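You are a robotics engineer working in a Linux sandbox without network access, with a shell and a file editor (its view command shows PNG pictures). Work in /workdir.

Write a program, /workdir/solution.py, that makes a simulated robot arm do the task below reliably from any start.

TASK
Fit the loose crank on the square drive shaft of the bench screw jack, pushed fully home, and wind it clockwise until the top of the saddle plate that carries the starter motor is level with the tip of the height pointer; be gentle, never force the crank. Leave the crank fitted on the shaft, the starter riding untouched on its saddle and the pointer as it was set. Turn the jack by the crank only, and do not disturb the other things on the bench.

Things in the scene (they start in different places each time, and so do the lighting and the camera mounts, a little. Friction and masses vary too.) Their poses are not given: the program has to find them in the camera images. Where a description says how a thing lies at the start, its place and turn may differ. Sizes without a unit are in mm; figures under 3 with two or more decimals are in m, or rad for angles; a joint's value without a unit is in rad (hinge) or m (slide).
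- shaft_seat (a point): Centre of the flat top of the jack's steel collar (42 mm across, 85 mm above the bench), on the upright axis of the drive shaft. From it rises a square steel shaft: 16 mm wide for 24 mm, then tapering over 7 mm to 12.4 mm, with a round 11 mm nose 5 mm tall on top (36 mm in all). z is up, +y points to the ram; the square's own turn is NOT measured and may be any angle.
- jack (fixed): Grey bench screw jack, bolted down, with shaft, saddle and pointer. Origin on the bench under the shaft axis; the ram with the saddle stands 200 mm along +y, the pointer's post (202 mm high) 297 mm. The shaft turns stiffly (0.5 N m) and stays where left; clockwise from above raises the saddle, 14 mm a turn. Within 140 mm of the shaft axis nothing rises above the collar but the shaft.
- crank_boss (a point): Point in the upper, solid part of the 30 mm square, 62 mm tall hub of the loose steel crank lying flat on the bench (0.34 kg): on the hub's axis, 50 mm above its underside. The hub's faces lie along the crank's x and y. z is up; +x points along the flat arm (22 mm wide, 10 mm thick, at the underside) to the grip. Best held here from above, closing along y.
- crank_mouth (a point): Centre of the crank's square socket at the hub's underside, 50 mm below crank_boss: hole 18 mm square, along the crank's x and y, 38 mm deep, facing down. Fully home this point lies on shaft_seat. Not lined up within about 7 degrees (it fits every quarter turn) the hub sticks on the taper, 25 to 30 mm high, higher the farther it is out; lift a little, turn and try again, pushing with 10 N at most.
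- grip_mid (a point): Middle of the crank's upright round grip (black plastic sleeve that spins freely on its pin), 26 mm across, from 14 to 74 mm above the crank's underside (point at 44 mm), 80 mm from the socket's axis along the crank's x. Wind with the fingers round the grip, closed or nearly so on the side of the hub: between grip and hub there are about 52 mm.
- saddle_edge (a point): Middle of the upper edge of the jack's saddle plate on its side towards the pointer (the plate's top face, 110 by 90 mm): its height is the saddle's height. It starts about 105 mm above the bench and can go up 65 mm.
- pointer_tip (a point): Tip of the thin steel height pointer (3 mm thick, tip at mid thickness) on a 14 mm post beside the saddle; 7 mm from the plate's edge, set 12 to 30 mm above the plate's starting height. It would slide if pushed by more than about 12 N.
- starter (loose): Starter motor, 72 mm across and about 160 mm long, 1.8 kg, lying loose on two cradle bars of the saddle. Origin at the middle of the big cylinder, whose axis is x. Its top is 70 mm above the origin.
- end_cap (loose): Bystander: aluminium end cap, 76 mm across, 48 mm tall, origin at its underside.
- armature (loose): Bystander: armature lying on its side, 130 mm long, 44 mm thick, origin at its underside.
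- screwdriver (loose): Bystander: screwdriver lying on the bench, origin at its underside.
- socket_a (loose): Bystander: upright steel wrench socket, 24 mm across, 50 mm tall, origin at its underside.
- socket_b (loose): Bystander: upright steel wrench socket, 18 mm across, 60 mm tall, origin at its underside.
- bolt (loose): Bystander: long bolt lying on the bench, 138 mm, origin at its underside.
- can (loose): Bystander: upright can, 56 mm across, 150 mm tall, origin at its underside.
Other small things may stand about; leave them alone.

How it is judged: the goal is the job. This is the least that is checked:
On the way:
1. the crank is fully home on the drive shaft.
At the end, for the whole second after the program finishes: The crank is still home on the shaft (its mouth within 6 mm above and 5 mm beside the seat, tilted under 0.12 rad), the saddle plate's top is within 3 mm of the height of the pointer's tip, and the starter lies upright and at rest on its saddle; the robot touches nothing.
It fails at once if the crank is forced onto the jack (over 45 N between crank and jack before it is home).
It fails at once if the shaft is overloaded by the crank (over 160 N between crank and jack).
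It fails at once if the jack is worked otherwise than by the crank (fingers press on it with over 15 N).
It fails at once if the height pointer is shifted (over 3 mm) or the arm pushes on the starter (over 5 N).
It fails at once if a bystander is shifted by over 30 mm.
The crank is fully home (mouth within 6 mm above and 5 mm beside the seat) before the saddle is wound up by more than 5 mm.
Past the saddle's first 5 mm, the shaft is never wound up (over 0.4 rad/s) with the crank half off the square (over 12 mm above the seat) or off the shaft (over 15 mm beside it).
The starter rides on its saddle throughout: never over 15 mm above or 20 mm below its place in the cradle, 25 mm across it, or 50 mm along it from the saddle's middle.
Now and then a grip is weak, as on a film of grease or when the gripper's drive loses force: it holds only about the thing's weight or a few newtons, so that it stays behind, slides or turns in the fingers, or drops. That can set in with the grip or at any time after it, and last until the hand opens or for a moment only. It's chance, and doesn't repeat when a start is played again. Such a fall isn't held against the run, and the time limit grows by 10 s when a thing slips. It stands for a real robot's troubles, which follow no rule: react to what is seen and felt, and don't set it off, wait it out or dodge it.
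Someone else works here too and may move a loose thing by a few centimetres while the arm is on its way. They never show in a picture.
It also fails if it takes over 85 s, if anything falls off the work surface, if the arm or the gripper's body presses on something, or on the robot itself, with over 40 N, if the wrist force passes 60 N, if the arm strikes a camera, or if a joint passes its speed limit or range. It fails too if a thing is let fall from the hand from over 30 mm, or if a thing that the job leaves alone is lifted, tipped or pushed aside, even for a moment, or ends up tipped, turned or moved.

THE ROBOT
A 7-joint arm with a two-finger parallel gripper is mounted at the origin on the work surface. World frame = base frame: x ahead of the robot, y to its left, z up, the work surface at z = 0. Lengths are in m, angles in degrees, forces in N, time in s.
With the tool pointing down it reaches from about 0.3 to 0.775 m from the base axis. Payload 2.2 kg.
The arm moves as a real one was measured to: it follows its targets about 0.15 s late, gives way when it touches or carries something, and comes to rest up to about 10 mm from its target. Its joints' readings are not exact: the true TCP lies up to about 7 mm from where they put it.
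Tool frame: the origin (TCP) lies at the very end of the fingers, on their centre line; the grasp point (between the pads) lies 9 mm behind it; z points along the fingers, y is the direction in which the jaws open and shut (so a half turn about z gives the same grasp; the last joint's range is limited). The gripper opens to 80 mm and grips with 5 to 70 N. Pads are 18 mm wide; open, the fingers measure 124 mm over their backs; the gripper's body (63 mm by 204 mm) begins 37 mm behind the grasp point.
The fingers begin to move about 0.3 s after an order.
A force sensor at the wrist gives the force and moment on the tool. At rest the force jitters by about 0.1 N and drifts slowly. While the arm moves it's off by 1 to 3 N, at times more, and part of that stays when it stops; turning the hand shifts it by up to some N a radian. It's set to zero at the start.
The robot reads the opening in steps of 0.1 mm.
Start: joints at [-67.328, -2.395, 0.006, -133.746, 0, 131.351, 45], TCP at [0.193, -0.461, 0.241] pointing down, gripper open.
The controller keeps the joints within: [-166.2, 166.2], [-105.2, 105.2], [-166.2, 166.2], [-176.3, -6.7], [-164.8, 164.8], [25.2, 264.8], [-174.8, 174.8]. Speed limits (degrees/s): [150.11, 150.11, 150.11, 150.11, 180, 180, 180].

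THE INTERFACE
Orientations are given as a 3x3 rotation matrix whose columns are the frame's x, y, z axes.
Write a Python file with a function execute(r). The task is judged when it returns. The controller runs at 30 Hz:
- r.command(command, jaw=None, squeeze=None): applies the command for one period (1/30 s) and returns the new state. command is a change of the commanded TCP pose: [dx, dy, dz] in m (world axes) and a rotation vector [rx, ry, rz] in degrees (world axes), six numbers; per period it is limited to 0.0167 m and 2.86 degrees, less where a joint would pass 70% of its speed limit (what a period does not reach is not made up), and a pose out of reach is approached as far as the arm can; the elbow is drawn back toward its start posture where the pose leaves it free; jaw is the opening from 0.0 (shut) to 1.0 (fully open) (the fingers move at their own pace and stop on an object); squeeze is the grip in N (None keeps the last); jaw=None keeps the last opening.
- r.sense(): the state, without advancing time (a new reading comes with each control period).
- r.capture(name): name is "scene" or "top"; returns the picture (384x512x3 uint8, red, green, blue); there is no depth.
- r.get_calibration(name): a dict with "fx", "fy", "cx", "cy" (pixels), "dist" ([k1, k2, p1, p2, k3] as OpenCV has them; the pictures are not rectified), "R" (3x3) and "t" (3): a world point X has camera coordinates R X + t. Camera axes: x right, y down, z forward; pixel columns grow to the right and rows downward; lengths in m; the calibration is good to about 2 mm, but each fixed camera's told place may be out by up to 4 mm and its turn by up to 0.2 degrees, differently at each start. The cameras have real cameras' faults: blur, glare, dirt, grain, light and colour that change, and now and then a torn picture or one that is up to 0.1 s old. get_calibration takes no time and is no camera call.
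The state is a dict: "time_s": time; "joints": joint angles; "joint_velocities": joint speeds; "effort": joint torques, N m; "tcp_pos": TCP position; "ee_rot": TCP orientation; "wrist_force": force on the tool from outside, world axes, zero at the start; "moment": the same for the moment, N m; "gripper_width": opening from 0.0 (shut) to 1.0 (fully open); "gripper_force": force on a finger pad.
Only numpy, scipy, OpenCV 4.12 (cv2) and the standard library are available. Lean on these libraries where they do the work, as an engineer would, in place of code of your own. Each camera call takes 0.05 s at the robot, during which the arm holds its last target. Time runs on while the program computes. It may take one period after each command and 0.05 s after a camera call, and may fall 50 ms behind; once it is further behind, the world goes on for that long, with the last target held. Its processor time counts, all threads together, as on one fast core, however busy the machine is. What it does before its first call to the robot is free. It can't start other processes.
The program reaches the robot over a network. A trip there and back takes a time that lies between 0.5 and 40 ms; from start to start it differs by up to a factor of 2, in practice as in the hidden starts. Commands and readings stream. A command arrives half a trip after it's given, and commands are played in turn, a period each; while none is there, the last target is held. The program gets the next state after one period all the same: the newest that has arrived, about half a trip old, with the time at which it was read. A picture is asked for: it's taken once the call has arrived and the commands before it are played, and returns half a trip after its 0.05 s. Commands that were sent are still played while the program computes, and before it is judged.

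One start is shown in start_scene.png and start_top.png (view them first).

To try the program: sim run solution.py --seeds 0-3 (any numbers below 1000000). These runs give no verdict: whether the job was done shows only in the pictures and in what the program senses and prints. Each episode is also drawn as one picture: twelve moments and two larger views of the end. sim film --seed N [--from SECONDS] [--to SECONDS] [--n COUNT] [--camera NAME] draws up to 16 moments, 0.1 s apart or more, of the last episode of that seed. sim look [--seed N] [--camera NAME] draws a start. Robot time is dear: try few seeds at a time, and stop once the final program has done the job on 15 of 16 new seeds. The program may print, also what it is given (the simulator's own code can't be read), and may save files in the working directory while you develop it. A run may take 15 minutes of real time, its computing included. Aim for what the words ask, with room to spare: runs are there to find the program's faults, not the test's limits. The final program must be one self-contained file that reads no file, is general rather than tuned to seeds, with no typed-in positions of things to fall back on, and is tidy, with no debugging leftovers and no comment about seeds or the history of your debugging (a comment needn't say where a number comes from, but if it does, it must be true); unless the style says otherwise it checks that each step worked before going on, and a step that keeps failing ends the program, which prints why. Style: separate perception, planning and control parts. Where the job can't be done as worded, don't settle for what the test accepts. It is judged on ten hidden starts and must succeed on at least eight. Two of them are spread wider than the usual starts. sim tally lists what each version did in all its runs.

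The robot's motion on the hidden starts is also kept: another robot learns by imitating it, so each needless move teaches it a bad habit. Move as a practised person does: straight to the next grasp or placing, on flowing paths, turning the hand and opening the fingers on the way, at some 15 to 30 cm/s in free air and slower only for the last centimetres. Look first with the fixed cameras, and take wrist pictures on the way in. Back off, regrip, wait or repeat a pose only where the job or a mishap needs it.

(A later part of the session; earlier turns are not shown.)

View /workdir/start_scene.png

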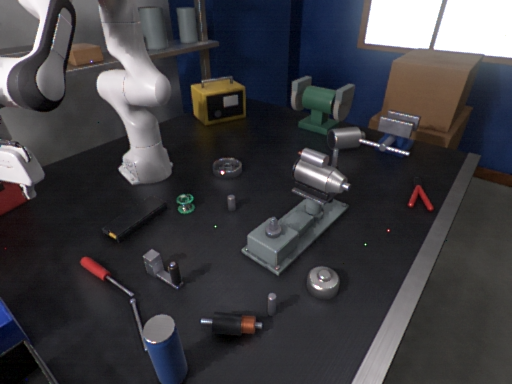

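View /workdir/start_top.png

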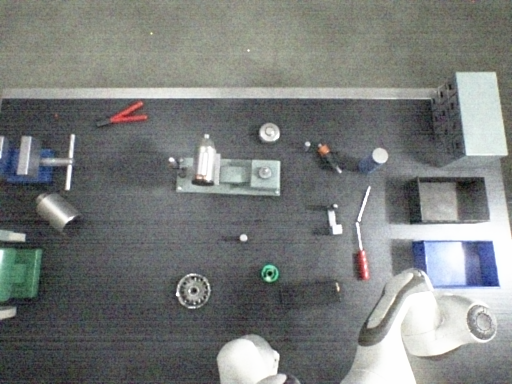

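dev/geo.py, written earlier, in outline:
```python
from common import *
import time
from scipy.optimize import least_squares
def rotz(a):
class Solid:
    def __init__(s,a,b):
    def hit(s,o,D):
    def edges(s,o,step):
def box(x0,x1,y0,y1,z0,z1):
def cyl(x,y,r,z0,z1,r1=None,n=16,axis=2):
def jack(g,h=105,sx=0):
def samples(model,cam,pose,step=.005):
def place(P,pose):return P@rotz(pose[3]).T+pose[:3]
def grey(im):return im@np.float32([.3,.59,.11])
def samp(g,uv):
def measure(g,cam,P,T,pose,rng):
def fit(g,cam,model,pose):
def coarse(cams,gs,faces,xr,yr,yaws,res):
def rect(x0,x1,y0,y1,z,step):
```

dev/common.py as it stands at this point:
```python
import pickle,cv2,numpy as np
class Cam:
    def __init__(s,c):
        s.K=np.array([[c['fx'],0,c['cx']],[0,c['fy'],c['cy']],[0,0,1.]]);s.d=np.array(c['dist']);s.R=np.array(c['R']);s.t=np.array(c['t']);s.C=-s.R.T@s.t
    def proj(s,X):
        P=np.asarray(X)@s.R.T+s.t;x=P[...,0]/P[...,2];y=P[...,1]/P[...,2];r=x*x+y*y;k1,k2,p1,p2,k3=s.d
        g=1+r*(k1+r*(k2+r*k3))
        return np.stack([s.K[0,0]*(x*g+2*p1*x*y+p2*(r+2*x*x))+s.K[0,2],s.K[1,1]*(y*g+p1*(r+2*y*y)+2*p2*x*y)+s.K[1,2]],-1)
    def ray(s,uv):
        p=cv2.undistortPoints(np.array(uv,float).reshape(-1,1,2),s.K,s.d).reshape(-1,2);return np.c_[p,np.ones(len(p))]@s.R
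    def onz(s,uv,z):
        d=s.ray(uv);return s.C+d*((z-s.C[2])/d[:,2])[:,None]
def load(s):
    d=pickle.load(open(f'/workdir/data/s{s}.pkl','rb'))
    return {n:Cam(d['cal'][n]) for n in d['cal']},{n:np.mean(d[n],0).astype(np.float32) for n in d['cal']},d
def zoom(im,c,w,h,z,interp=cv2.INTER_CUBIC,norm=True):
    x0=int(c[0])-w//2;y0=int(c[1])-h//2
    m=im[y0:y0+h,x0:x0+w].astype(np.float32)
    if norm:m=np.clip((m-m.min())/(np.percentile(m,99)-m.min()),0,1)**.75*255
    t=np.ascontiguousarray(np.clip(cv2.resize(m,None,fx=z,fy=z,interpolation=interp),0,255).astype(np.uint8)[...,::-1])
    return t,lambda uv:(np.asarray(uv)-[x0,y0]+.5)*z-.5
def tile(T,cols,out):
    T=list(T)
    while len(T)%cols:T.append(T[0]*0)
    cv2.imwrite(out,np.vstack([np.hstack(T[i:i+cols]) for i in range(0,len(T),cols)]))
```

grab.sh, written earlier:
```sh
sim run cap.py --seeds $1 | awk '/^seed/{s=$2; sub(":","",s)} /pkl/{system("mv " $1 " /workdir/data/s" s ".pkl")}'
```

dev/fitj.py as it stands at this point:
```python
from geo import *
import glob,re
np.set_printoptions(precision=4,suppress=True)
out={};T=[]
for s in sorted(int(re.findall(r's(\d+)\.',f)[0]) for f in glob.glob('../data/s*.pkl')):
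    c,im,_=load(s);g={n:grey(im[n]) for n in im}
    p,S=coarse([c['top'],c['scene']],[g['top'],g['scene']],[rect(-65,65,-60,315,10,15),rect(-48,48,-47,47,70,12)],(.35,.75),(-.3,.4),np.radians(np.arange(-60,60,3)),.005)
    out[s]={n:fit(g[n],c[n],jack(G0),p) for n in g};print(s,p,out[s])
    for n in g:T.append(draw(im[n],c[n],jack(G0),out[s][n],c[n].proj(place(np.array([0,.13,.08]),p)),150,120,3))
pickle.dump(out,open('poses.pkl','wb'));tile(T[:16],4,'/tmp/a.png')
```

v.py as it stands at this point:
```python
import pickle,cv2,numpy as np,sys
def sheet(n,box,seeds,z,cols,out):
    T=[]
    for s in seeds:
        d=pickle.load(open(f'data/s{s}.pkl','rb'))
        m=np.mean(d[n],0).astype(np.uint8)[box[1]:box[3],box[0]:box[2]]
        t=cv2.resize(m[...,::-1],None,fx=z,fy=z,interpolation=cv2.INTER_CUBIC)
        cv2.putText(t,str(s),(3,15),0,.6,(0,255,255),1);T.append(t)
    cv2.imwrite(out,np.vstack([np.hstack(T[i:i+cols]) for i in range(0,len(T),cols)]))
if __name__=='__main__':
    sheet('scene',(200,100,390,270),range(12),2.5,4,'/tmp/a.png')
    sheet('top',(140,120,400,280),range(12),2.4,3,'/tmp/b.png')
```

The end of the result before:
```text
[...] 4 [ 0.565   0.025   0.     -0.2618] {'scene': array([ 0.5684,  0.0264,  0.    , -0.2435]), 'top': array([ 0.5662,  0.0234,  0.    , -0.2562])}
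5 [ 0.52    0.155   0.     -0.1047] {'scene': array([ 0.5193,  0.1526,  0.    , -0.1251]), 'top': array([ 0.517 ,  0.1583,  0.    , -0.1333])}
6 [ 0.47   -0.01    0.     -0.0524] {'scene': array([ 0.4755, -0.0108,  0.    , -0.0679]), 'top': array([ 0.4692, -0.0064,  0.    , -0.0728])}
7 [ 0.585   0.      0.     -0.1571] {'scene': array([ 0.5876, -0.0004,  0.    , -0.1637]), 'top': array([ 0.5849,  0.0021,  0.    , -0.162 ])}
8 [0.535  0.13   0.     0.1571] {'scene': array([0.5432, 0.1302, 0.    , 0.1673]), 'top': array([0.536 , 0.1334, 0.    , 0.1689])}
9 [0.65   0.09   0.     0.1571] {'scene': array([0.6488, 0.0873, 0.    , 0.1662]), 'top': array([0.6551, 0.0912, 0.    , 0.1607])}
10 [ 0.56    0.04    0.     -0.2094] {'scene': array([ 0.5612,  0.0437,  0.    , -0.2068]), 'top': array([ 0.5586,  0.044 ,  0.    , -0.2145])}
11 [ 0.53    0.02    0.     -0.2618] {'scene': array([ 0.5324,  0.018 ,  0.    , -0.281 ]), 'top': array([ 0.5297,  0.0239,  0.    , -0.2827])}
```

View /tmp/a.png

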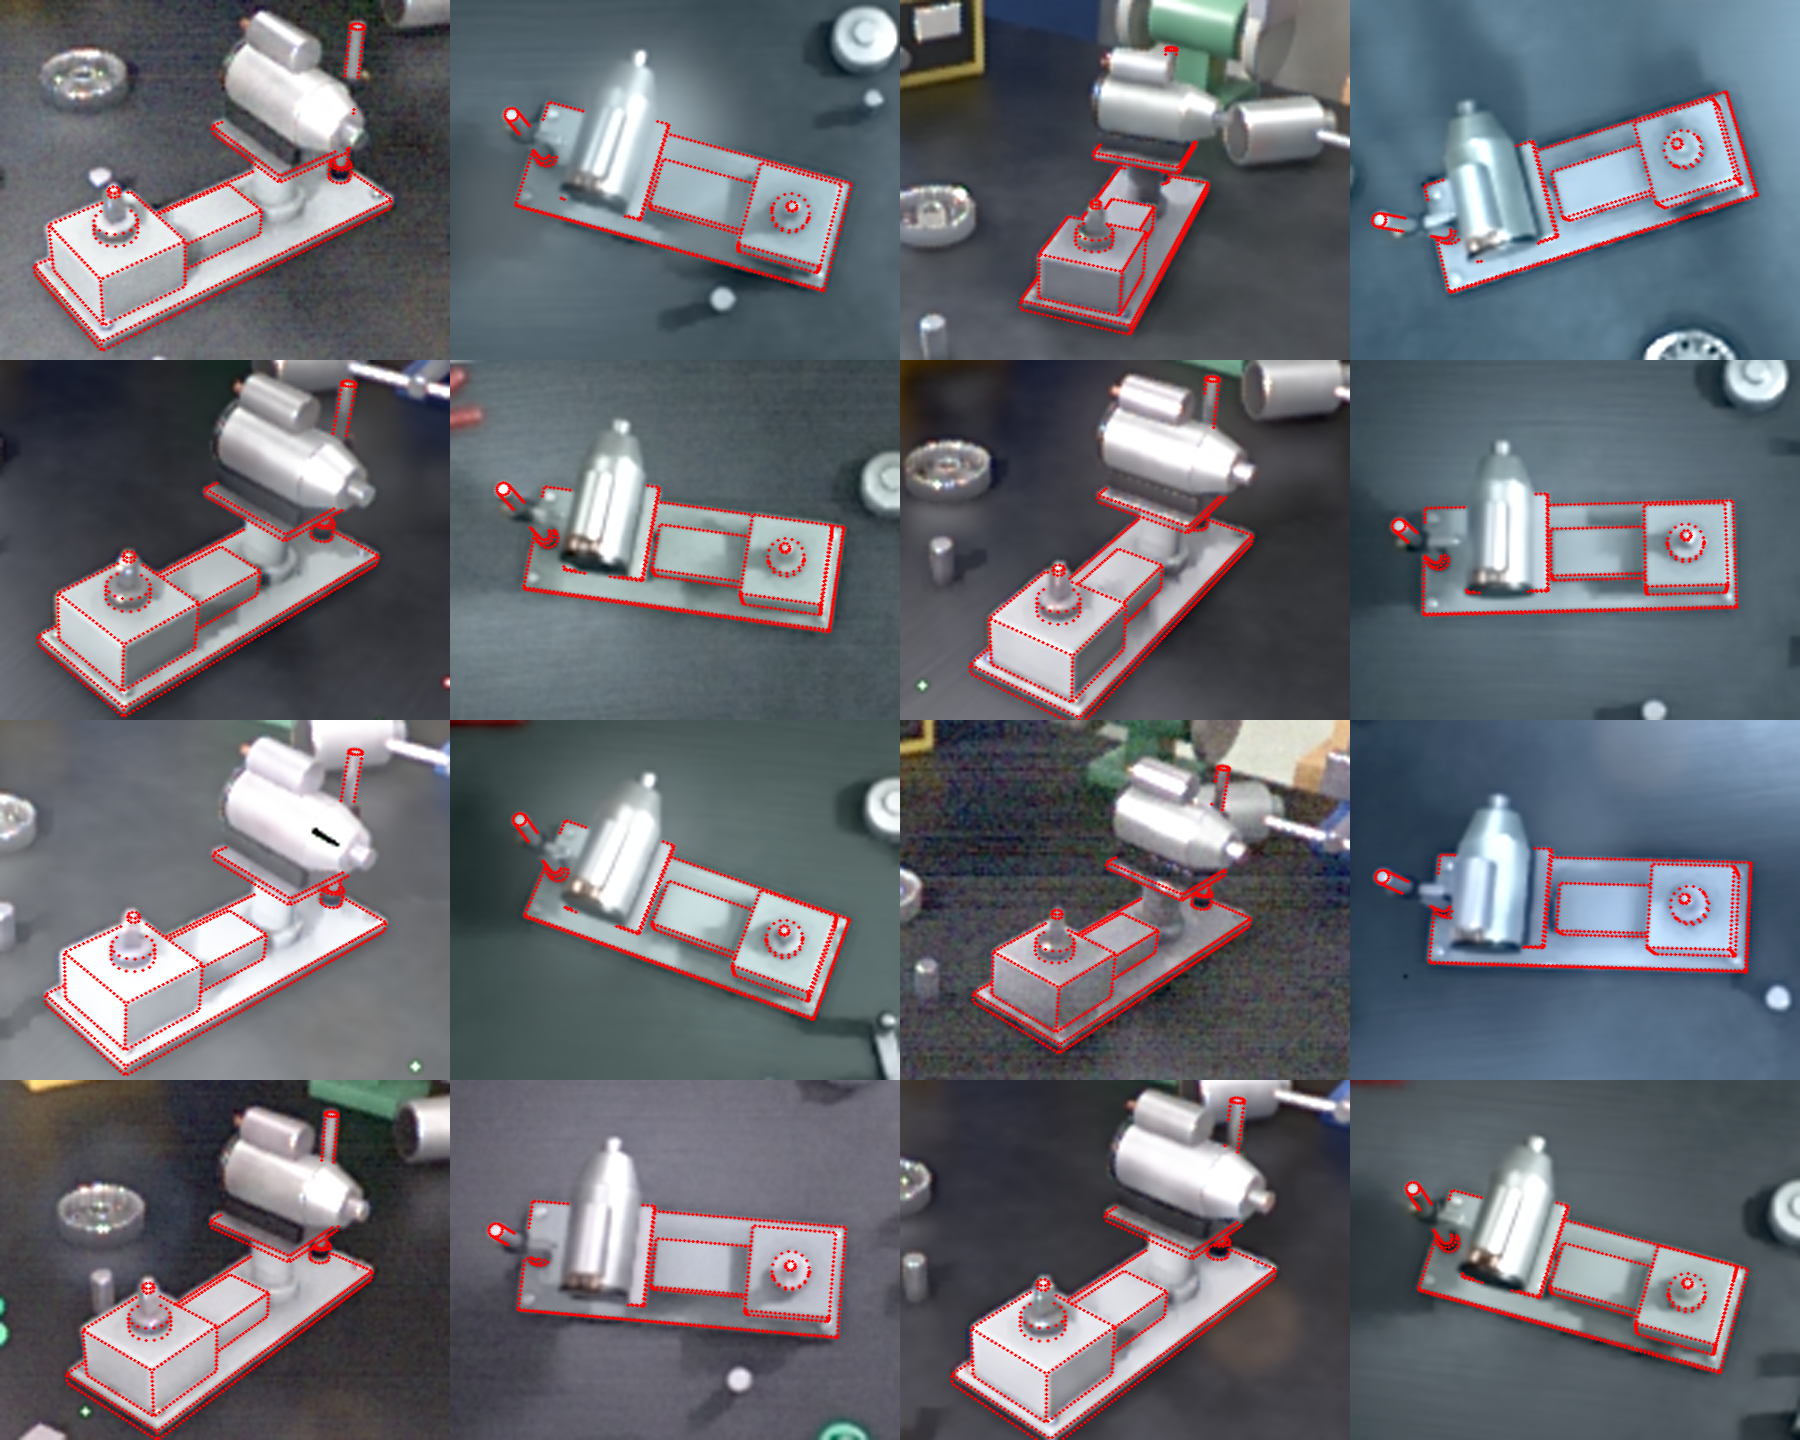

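```bash
cd /workdir; bash grab.sh 12-23; cd dev; python3 fitj.py | tail -12; cat > bundle.py <<'E'
from geo import *
np.set_printoptions(precision=2,suppress=True,linewidth=160)
poses=pickle.load(open('poses.pkl','rb'));D={s:load(s)[:2] for s in poses}
G=dict(G0);keys=['bx','by0','by1','bz','gx','gy','gz','tx','ty','tz','pt','fr','fz'];H={s:105. for s in poses}
def pts(m,I):return np.array([m[0][k].e0[j]*(1-u)+m[0][k].e1[j]*u for k,j,u in I])
for it in range(10):
    nk=len(keys);N=nk+len(poses)*7;A=np.eye(N)*1e-3;B=np.zeros(N);rr=[]
    for si,s in enumerate(poses):
        m=jack(G,H[s]);ms=[jack({**G,k:G[k]+.1},H[s]) for k in keys]+[jack(G,H[s]+.1)]
        for ci,n in enumerate(('scene','top')):
            c=D[s][0][n];g=grey(D[s][1][n]);p=poses[s][n]
            P,T,I=samples(m,c,p);q,nn,w=measure(g,c,P,T,p,1.25)
            f=lambda P,p:((c.proj(place(P,p))-q)*nn).sum(1)
            r=f(P,p);J=[(f(pts(x,I),p)-r)/.1 for x in ms]+[(f(P,p+np.eye(4)[k]*1e-4)-r)/.1 for k in(0,1,3)]
            J=np.array(J).T;idx=list(range(nk))+[nk+si*7]+[nk+si*7+1+ci*3+k for k in range(3)]
            W=w*w/(1+(r/.3)**2);A[np.ix_(idx,idx)]+=J.T@(J*W[:,None]);B[idx]-=J.T@(W*r);rr.append(np.median(np.abs(r[w>.5])))
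    x=np.linalg.solve(A,B)*1.3
    for k,v in zip(keys,x):G[k]+=v
    for si,s in enumerate(poses):
        y=x[nk+si*7:][:7];H[s]+=y[0];poses[s]['scene'][[0,1,3]]+=y[1:4]/1e3;poses[s]['top'][[0,1,3]]+=y[4:]/1e3
print({k:round(float(G[k]),1) for k in keys},np.mean(rr));print(np.array(list(H.values())))
print(np.array([(poses[s]['scene']-poses[s]['top'])*1e3 for s in poses]).T)
pickle.dump((G,H,poses),open('bundle.pkl','wb'))
T=[]
for s in poses:
    c=D[s][0]['top'];im=D[s][1]['top'];X,Y=np.meshgrid(np.arange(45,-45,-.33),np.arange(340,236,-.33),indexing='ij')
    m=samp(im,c.proj(place(np.dstack([X,Y,X*0+126])/1e3,poses[s]['top'])))
    t=np.ascontiguousarray((np.clip((m-m.min((0,1)))/(np.percentile(m,95,axis=(0,1))-m.min((0,1))),0,1)**.7*255).astype(np.uint8)[...,::-1]);cv2.putText(t,str(s),(3,15),0,.6,(0,255,255),1);cv2.circle(t,(130,136),2,(0,0,255));cv2.circle(t,(267,136),2,(0,0,255));T.append(t)
tile(T,6,'/tmp/a.png')
T=[]
for s in poses:
    c=D[s][0]['scene'];t,f=zoom(D[s][1]['scene'],c.proj(place(np.array([0,.297,.126]),poses[s]['scene'])),31,40,10);cv2.putText(t,str(s),(3,15),0,.6,(0,255,255),1);T.append(t)
tile(T,6,'/tmp/b.png')
E
python3 bundle.py
```

View /tmp/a.png

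View /tmp/b.png

```text
12 [ 0.425   0.205   0.     -0.2094] {'scene': array([ 0.4325,  0.1983,  0.    , -0.1902]), 'top': array([ 0.4256,  0.2127,  0.    , -0.1952])}
13 [ 0.53    0.11    0.     -0.1571] {'scene': array([ 0.5319,  0.1071,  0.    , -0.1383]), 'top': array([ 0.5336,  0.115 ,  0.    , -0.1431])}
14 [0.65   0.125  0.     0.2094] {'scene': array([0.6496, 0.1245, 0.    , 0.2164]), 'top': array([0.648 , 0.1296, 0.    , 0.2152])}
15 [ 0.495   0.045   0.     -0.2618] {'scene': array([ 0.5001,  0.0419,  0.    , -0.2686]), 'top': array([ 0.4966,  0.0462,  0.    , -0.2736])}
16 [ 0.595   0.025   0.     -0.1047] {'scene': array([ 0.6015,  0.0274,  0.    , -0.0901]), 'top': array([ 0.5945,  0.0237,  0.    , -0.0931])}
17 [ 0.535   0.01    0.     -0.0524] {'scene': array([ 0.5369,  0.0075,  0.    , -0.0698]), 'top': array([ 0.5303,  0.01  ,  0.    , -0.0803])}
18 [ 0.52    0.135   0.     -0.2618] {'scene': array([ 0.5253,  0.1348,  0.    , -0.2476]), 'top': array([ 0.5183,  0.1403,  0.    , -0.2525])}
19 [ 0.545   0.035   0.     -0.2618] {'scene': array([ 0.5422,  0.0316,  0.    , -0.2646]), 'top': array([ 0.5463,  0.0366,  0.    , -0.2623])}
20 [0.485 0.075 0.    0.   ] {'scene': array([0.4915, 0.0744, 0.    , 0.0154]), 'top': array([0.4863, 0.0822, 0.    , 0.0127])}
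21 [ 0.6     0.04    0.     -0.2618] {'scene': array([ 0.5993,  0.0413,  0.    , -0.2453]), 'top': array([ 0.6045,  0.0416,  0.    , -0.2488])}
22 [0.64   0.035  0.     0.1047] {'scene': array([0.6426, 0.0332, 0.    , 0.0952]), 'top': array([0.6405, 0.0359, 0.    , 0.0896])}
23 [ 0.53    0.02    0.     -0.2618] {'scene': array([ 0.5333,  0.0194,  0.    , -0.2349]), 'top': array([ 0.5333,  0.0195,  0.    , -0.2365])}
{'bx': 65.0, 'by0': -58.2, 'by1': 318.3, 'bz': 8.0, 'gx': 49.0, 'gy': 47.8, 'gz': 66.7, 'tx': 28.4, 'ty': 158.2, 'tz': 39.7, 'pt': 1.1, 'fr': 13.0, 'fz': 26.9} 0.29166666666666463
[ 98.24  99.64  97.04 103.52  99.57  99.12 100.94 100.42  99.78 102.75 100.49  97.77  99.63 102.76 104.14  99.29  99.91  96.99  98.45 101.94 102.26 100.73
  99.27 101.19]
[[-10.91   2.7   -7.81  -1.11  -1.51  -1.39   1.13  -0.35   3.69  -9.49  -0.92   0.42   3.64  -5.5   -0.62   0.19   4.1    3.35   3.72  -6.97   1.72  -8.5
   -1.62  -4.44]
 [  5.32  -7.77   4.11  -1.96   6.94  -1.89  -0.22   0.46   0.07  -0.29   2.25   0.54  -7.9   -1.79  -3.58   0.64   6.44  -2.18   1.     0.49  -2.83   3.03
    0.05   4.09]
 [  0.     0.     0.     0.     0.     0.     0.     0.     0.     0.     0.     0.     0.     0.     0.     0.     0.     0.     0.     0.     0.     0.
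    0.     0.  ]
 [ -4.25   1.46   2.35   7.45   8.29   3.85  -2.77  -2.78  -1.52   1.89   3.23   0.55   5.41   0.02  -2.05   2.03   4.94   0.57   2.71  -4.36   3.45  -1.22
    3.03  -6.73]]
```

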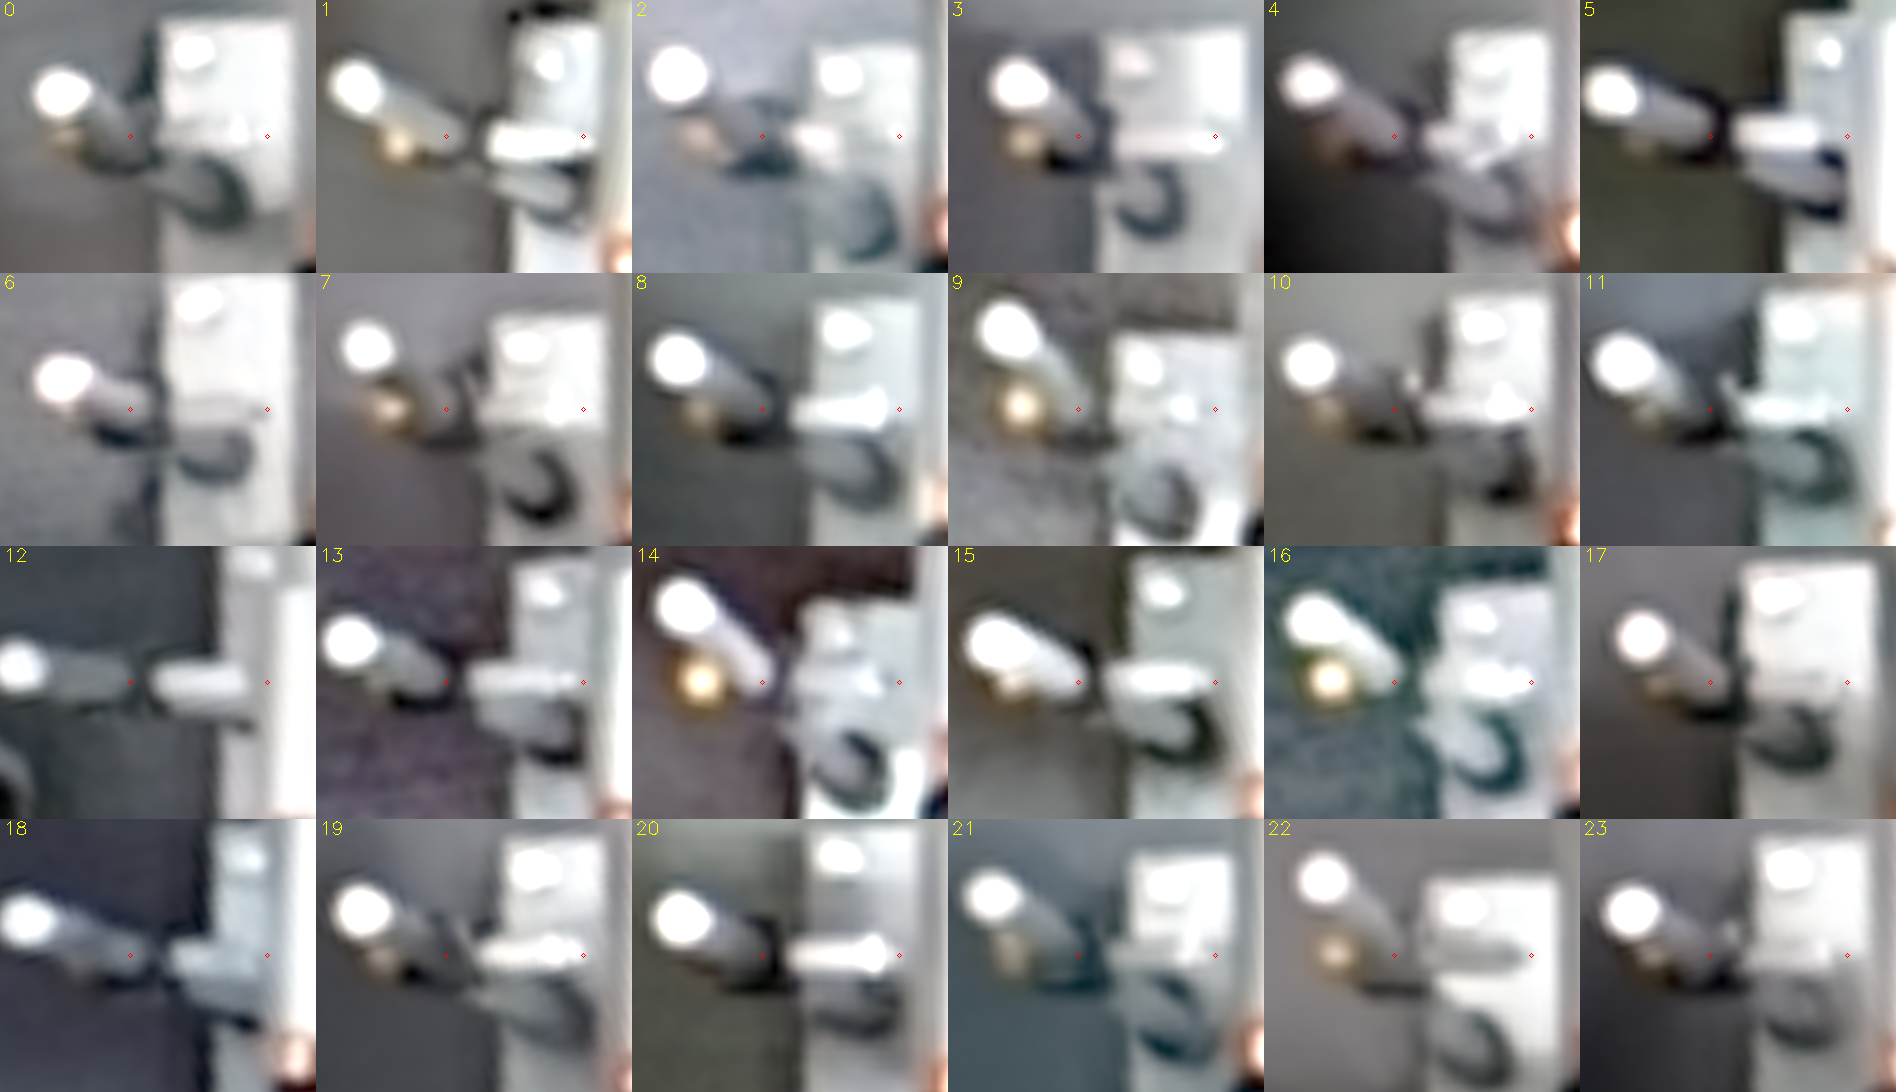

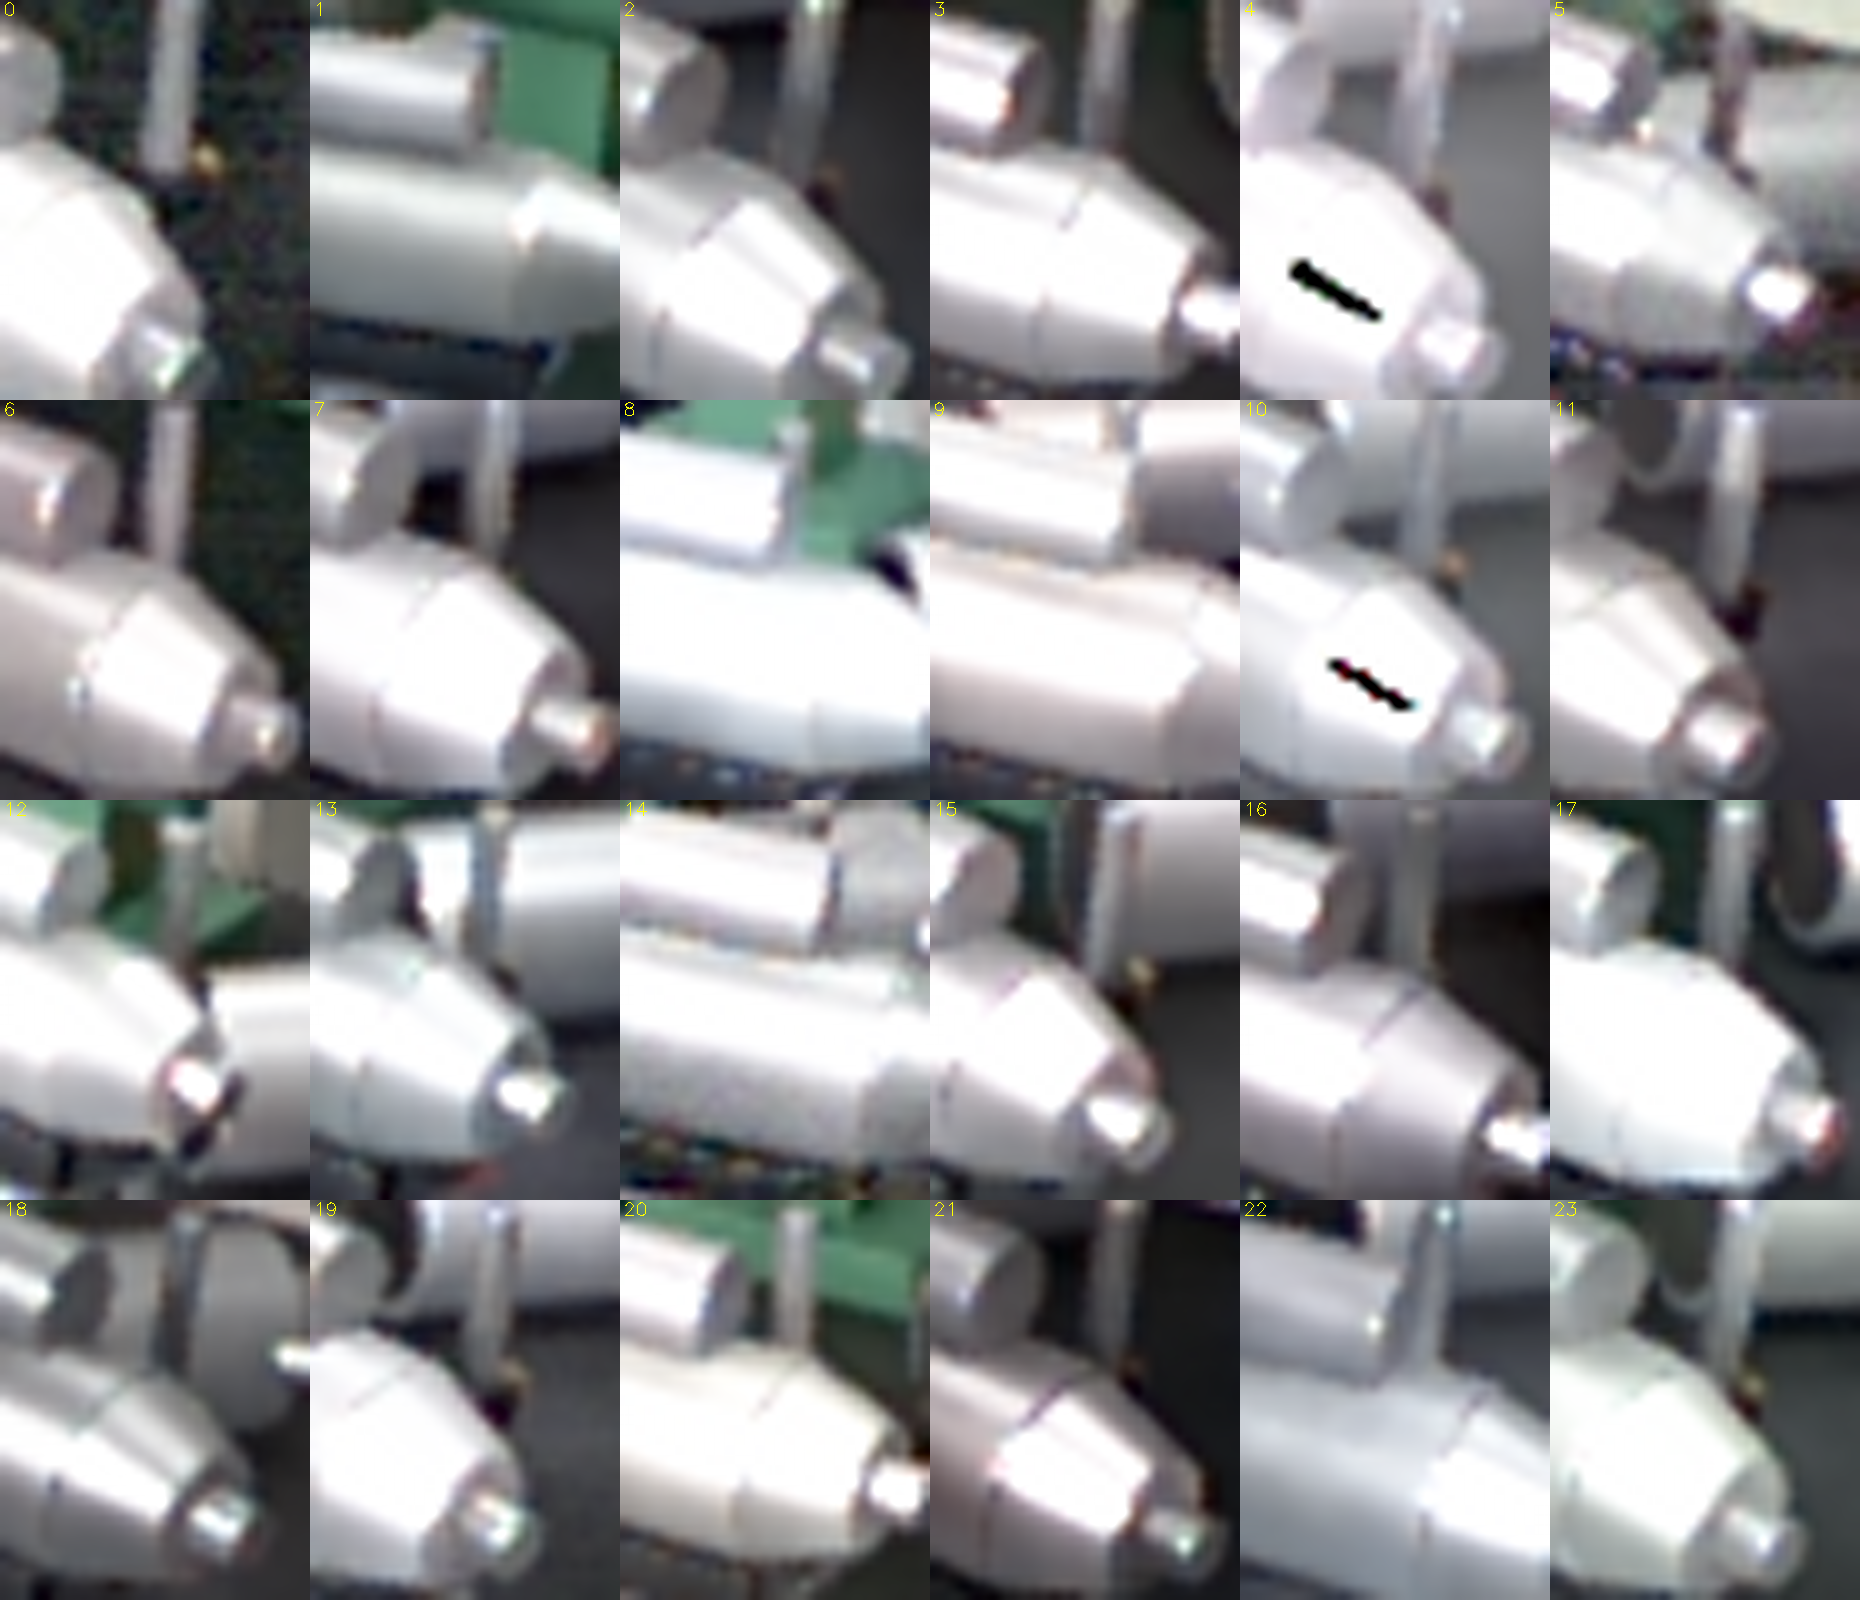

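```bash
cd /workdir/dev; cat > rc.py <<'E'
from common import *
from geo import rotz,grey,place,samp
import time
cv2.setNumThreads(1)
def box(x0,x1,y0,y1,z0,z1):
    r=[[x0,y0],[x1,y0],[x1,y1],[x0,y1]];return np.array([[p+[z] for p in r] for z in(z0,z1)])/1e3
def cyl(x,y,r,z0,z1,r1=None,n=16,axis=2):
    a=np.arange(n)*2*np.pi/n;r1=r if r1 is None else r1
    return np.array([np.roll(np.c_[x+r*np.cos(a),y+r*np.sin(a),[z]*n],axis-2,1) for r,z in((r,z0),(r1,z1))])/1e3
G0=dict(bx=65,by0=-59,by1=318,bz=10,gx=49,gy=48,gz=69,tx=28,ty=158,tz=42,pt=8,rr=22,fr=12,fz=28,r2=29,z2=30,sz=52,s0=-52,s1=48,s2=82,sr=22,s3=103,or_=18,o0=-30,o1=35,oz=52,cx=45,cy=30,cz=22,px=55,py=45)
def jack(g,h,sx=0):
    g=type('G',(),g);z=h+g.sz
    return [box(-g.bx,g.bx,g.by0,g.by1,0,g.bz),cyl(0,297,g.fr,g.bz,g.fz,n=10),cyl(0,297,7,g.fz,202,n=10),cyl(0,200,g.r2,g.bz,g.z2),cyl(0,200,g.rr,g.z2,h-g.pt),
      box(-g.tx,g.tx,g.gy,g.ty,g.bz,g.tz),box(-g.gx,g.gx,-g.gy,g.gy,g.bz,g.gz),cyl(0,0,21,g.gz,85),cyl(0,0,9.5,85,112,n=8),cyl(0,0,7,112,121,5.5,n=8),
      box(-g.px,g.px,200-g.py,200+g.py,h-g.pt,h),box(-g.cx,g.cx,200-g.cy,200+g.cy,h,h+g.cz),
      cyl(200,z,9,sx+g.s2,sx+g.s3,axis=0,n=8),cyl(200,z,36,sx+g.s1,sx+g.s2,g.sr,axis=0),cyl(200,z,36,sx+g.s0,sx+g.s1,axis=0),cyl(200,z+g.oz,g.or_,sx+g.o0,sx+g.o1,axis=0,n=12)]
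def jackv(n,*a):
    m=jack(*a)
    if n=='scene':m[12:15]=m[12:15][::-1]
    return m
S=5
def faces(cam,solids):
    uv=cam.proj(np.vstack([s.reshape(-1,3) for s in solids]));k=0;out=[]
    for s in solids:
        n=s.shape[1];a=uv[k:k+n];b=uv[k+n:k+2*n];k+=2*n
        out+=[a[::-1],b]+list(np.stack([a,np.roll(a,-1,0),np.roll(b,-1,0),b],1))
    return out
class Patch:
    def __init__(s,cam,g,solids,sig=.6,margin=5):
        uv=cam.proj(np.vstack([x.reshape(-1,3) for x in solids]));s.lo=np.maximum(uv.min(0).astype(int)-margin,0);hi=uv.max(0).astype(int)+margin+1
        s.g=g[s.lo[1]:hi[1],s.lo[0]:hi[0]];s.cam=cam;s.sig=sig;s.h,s.w=s.g.shape;s.y=s.hp(s.g).ravel()
        s.pix=np.kron(np.arange(s.g.size).reshape(s.g.shape),np.ones((S,S),int));s.W=np.ones(s.g.size,np.float32)
    def hp(s,x):return cv2.GaussianBlur(x,(5,5),.6)-cv2.GaussianBlur(x,(9,9),1.8)
    def labels(s,solids):
        L=np.zeros((s.h*S,s.w*S),np.uint8)
        for k,f in enumerate(faces(s.cam,solids)):
            p=np.rint((((f-s.lo)+.5)*S-.5)*16).astype(np.int32)
            if cv2.contourArea(p,True)<0:cv2.fillConvexPoly(L,p,k+1,8,4)
        return L
    def shade(s,L):
        return s.hp(cv2.GaussianBlur(cv2.resize(cv2.LUT(L,s.a),(s.w,s.h),interpolation=cv2.INTER_AREA),(5,5),s.sig)).ravel()
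    def solve(s,solids):
        L=s.labels(solids);u=np.flatnonzero(np.bincount(L.ravel()));lut=np.zeros(256,int);lut[u]=np.arange(len(u));n=len(u)
        C=np.bincount((s.pix*n+lut[L]).ravel(),minlength=s.g.size*n).astype(np.float32).reshape(s.h,s.w,n)[...,1:]/S**2
        A=s.hp(cv2.GaussianBlur(C,(5,5),s.sig)).reshape(-1,n-1);near=np.abs(A).max(1)>.01;An=A[near]
        for it in range(2):
            Aw=An*s.W[near,None];a=np.linalg.solve(Aw.T@An+1e-3*np.eye(n-1),Aw.T@s.y[near]);r=s.y-A@a.astype(np.float32)
            s.sc=2.5*np.median(np.abs(r[near]))+.3;s.W=1/(1+(r/s.sc)**2)
        s.a=np.zeros(256,np.float32);s.a[u[1:]]=a;s.r=r;s.L=L
        return r
    def jac(s,f,p,steps):
        return np.array([(s.shade(s.labels(f(p+d)))-s.shade(s.labels(f(p-d))))/(2*d.sum()) for d in np.diag(steps)]).T
    def show(s,z,shape):
        m=cv2.resize(cv2.LUT(s.L,s.a),(s.w,s.h),interpolation=cv2.INTER_AREA);m+=np.median(s.g-m);out=[]
        for x in(s.g,m,128+5*s.r.reshape(s.h,s.w)):
            t=np.zeros(shape,np.uint8);x=np.clip(cv2.resize(x.astype(np.float32),None,fx=z,fy=z,interpolation=cv2.INTER_CUBIC),0,255)[:shape[0],:shape[1]];t[:x.shape[0],:x.shape[1]]=x;out.append(t)
        return out
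E
cat > bundle2.py <<'E'
import os;os.environ['OPENBLAS_NUM_THREADS']='1'
from rc import *
from multiprocessing import Pool
np.set_printoptions(precision=1,suppress=True,linewidth=200)
poses=pickle.load(open('poses.pkl','rb'));D={s:load(s)[:2] for s in poses}
keys=list(G0);nk=len(keys);gv=np.array([G0[k] for k in keys],float)
V=[(s,n) for s in poses for n in('scene','top')]
X={v:np.r_[poses[v[0]][v[1]][[0,1,3]]*1e3,105,0] for v in V}
def mk(n):return lambda p:[place(x,np.r_[p[nk:nk+2],0,p[nk+2]]/1e3) for x in jackv(n,dict(zip(keys,p[:nk])),p[nk+3],p[nk+4])]
def work(a):
    (s,n),p=a;f=mk(n);P=Patch(D[s][0][n],grey(D[s][1][n]),f(p),.45 if n=='scene' else .6);P.solve(f(p));r=P.solve(f(p));J=P.jac(f,p,np.r_[np.ones(nk+2),4,1,1]);W=P.W/P.sc**2
    return J.T@(J*W[:,None]),J.T@(W*r),P.sc,P.show(5,(600,640))
for it in range(14):
    with Pool(4) as pool:R=pool.map(work,[(v,np.r_[gv,X[v]]) for v in V])
    N=nk+5*len(V);A=np.eye(N)*1e-2;B=np.zeros(N)
    for i,(a,b,_,_) in enumerate(R):
        idx=np.r_[:nk,nk+5*i:nk+5*i+5]
        if i%2:idx[-2:]-=5
        A[np.ix_(idx,idx)]+=a;B[idx]+=b
    x=np.linalg.solve(A,B)*1.6;gv+=x[:nk]
    for i,v in enumerate(V):
        X[v]+=x[nk+5*i:][:5]
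        if i%2:X[v][3:]=X[V[i-1]][3:]
    if it%4==1:print({k:round(float(v),1) for k,v in zip(keys,gv)},np.mean([r[2] for r in R]))
print(np.array([X[v][3:] for v in V[::2]]).T);print(np.array([X[(s,'scene')]-X[(s,'top')] for s in poses]).T[:3])
pickle.dump((dict(zip(keys,gv)),X),open('bundle2.pkl','wb'))
tile(R[14][3]+R[15][3]+R[2][3],3,'/tmp/a.png')
E
time python3 bundle2.py
```

View /tmp/a.png

```text
{'bx': 65.2, 'by0': -59.1, 'by1': 317.2, 'bz': 9.4, 'gx': 48.9, 'gy': 48.5, 'gz': 68.7, 'tx': 28.4, 'ty': 156.0, 'tz': 41.0, 'pt': 8.1, 'rr': 23.3, 'fr': 12.7, 'fz': 29.3, 'r2': 30.5, 'z2': 29.4, 'sz': 51.2, 's0': -54.2, 's1': 47.8, 's2': 83.4, 'sr': 21.9, 's3': 102.6, 'or_': 18.0, 'o0': -33.4, 'o1': 32.3, 'oz': 51.8, 'cx': 48.4, 'cy': 30.2, 'cz': 23.4, 'px': 54.1, 'py': 43.7} 8.224675
{'bx': 65.5, 'by0': -59.4, 'by1': 317.5, 'bz': 8.4, 'gx': 48.9, 'gy': 49.0, 'gz': 67.5, 'tx': 28.6, 'ty': 156.7, 'tz': 39.4, 'pt': 8.6, 'rr': 24.0, 'fr': 13.1, 'fz': 30.8, 'r2': 32.9, 'z2': 28.8, 'sz': 50.2, 's0': -55.6, 's1': 48.6, 's2': 84.9, 'sr': 21.9, 's3': 102.6, 'or_': 17.9, 'o0': -39.1, 'o1': 26.8, 'oz': 51.8, 'cx': 51.4, 'cy': 30.4, 'cz': 22.8, 'px': 54.3, 'py': 42.8} 7.5819283
{'bx': 65.6, 'by0': -59.3, 'by1': 317.9, 'bz': 7.4, 'gx': 49.0, 'gy': 49.1, 'gz': 66.3, 'tx': 28.8, 'ty': 157.2, 'tz': 38.4, 'pt': 8.9, 'rr': 24.1, 'fr': 13.1, 'fz': 31.4, 'r2': 34.7, 'z2': 26.8, 'sz': 50.2, 's0': -55.2, 's1': 50.4, 's2': 85.7, 'sr': 21.9, 's3': 103.5, 'or_': 17.8, 'o0': -43.8, 'o1': 23.0, 'oz': 52.1, 'cx': 53.0, 'cy': 30.3, 'cz': 22.7, 'px': 54.9, 'py': 42.5} 7.298162
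{'bx': 65.6, 'by0': -59.0, 'by1': 318.0, 'bz': 7.0, 'gx': 49.2, 'gy': 49.0, 'gz': 65.5, 'tx': 28.9, 'ty': 157.6, 'tz': 37.9, 'pt': 8.8, 'rr': 24.1, 'fr': 13.1, 'fz': 32.0, 'r2': 35.8, 'z2': 26.1, 'sz': 50.4, 's0': -54.3, 's1': 51.9, 's2': 86.4, 'sr': 22.0, 's3': 104.3, 'or_': 17.7, 'o0': -47.1, 'o1': 23.5, 'oz': 52.3, 'cx': 53.9, 'cy': 30.2, 'cz': 22.3, 'px': 55.2, 'py': 42.4} 7.123264
[[105.1 104.3 102.8 106.3 105.7 102.6 105.5 104.4 100.9 105.5 103.5 104.9 103.8 103.6 105.5 103.4 102.8 103.6 103.2 103.2 105.7 103.8 104.1 104.6]
 [  7.4  -0.6   4.   -3.5   4.7  -4.5   9.6  -0.6   7.3   4.8   2.7  -2.7  -0.1  -4.6   4.3   4.5   4.4  -2.2   9.9  -0.8   1.7   4.3   2.    5.2]]
[[-11.3   3.1  -7.8  -1.6  -3.1  -1.5   0.4  -0.7   4.5  -9.1   0.5   0.9   3.6  -5.1  -0.7   1.    4.3   3.9   4.1  -6.3   1.7  -8.2  -2.2  -2.5]
 [  5.6  -4.9   5.    0.    8.9   3.7   3.7   6.5   0.7   2.7   7.3   1.1  -4.8  -0.1  -0.4   0.8   6.3  -1.7   1.6   2.1  -0.7   2.8   2.4   7.9]
 [ -4.8   2.8   6.2   2.5   5.    7.2   0.2  -0.8   2.9   4.8   7.1   4.1  11.7   5.    1.7   9.1   3.9   3.1   4.4  -2.6  -0.1   5.6  -0.8   3.8]]

real	1m0.141s
user	3m35.112s
sys	0m4.414s
```

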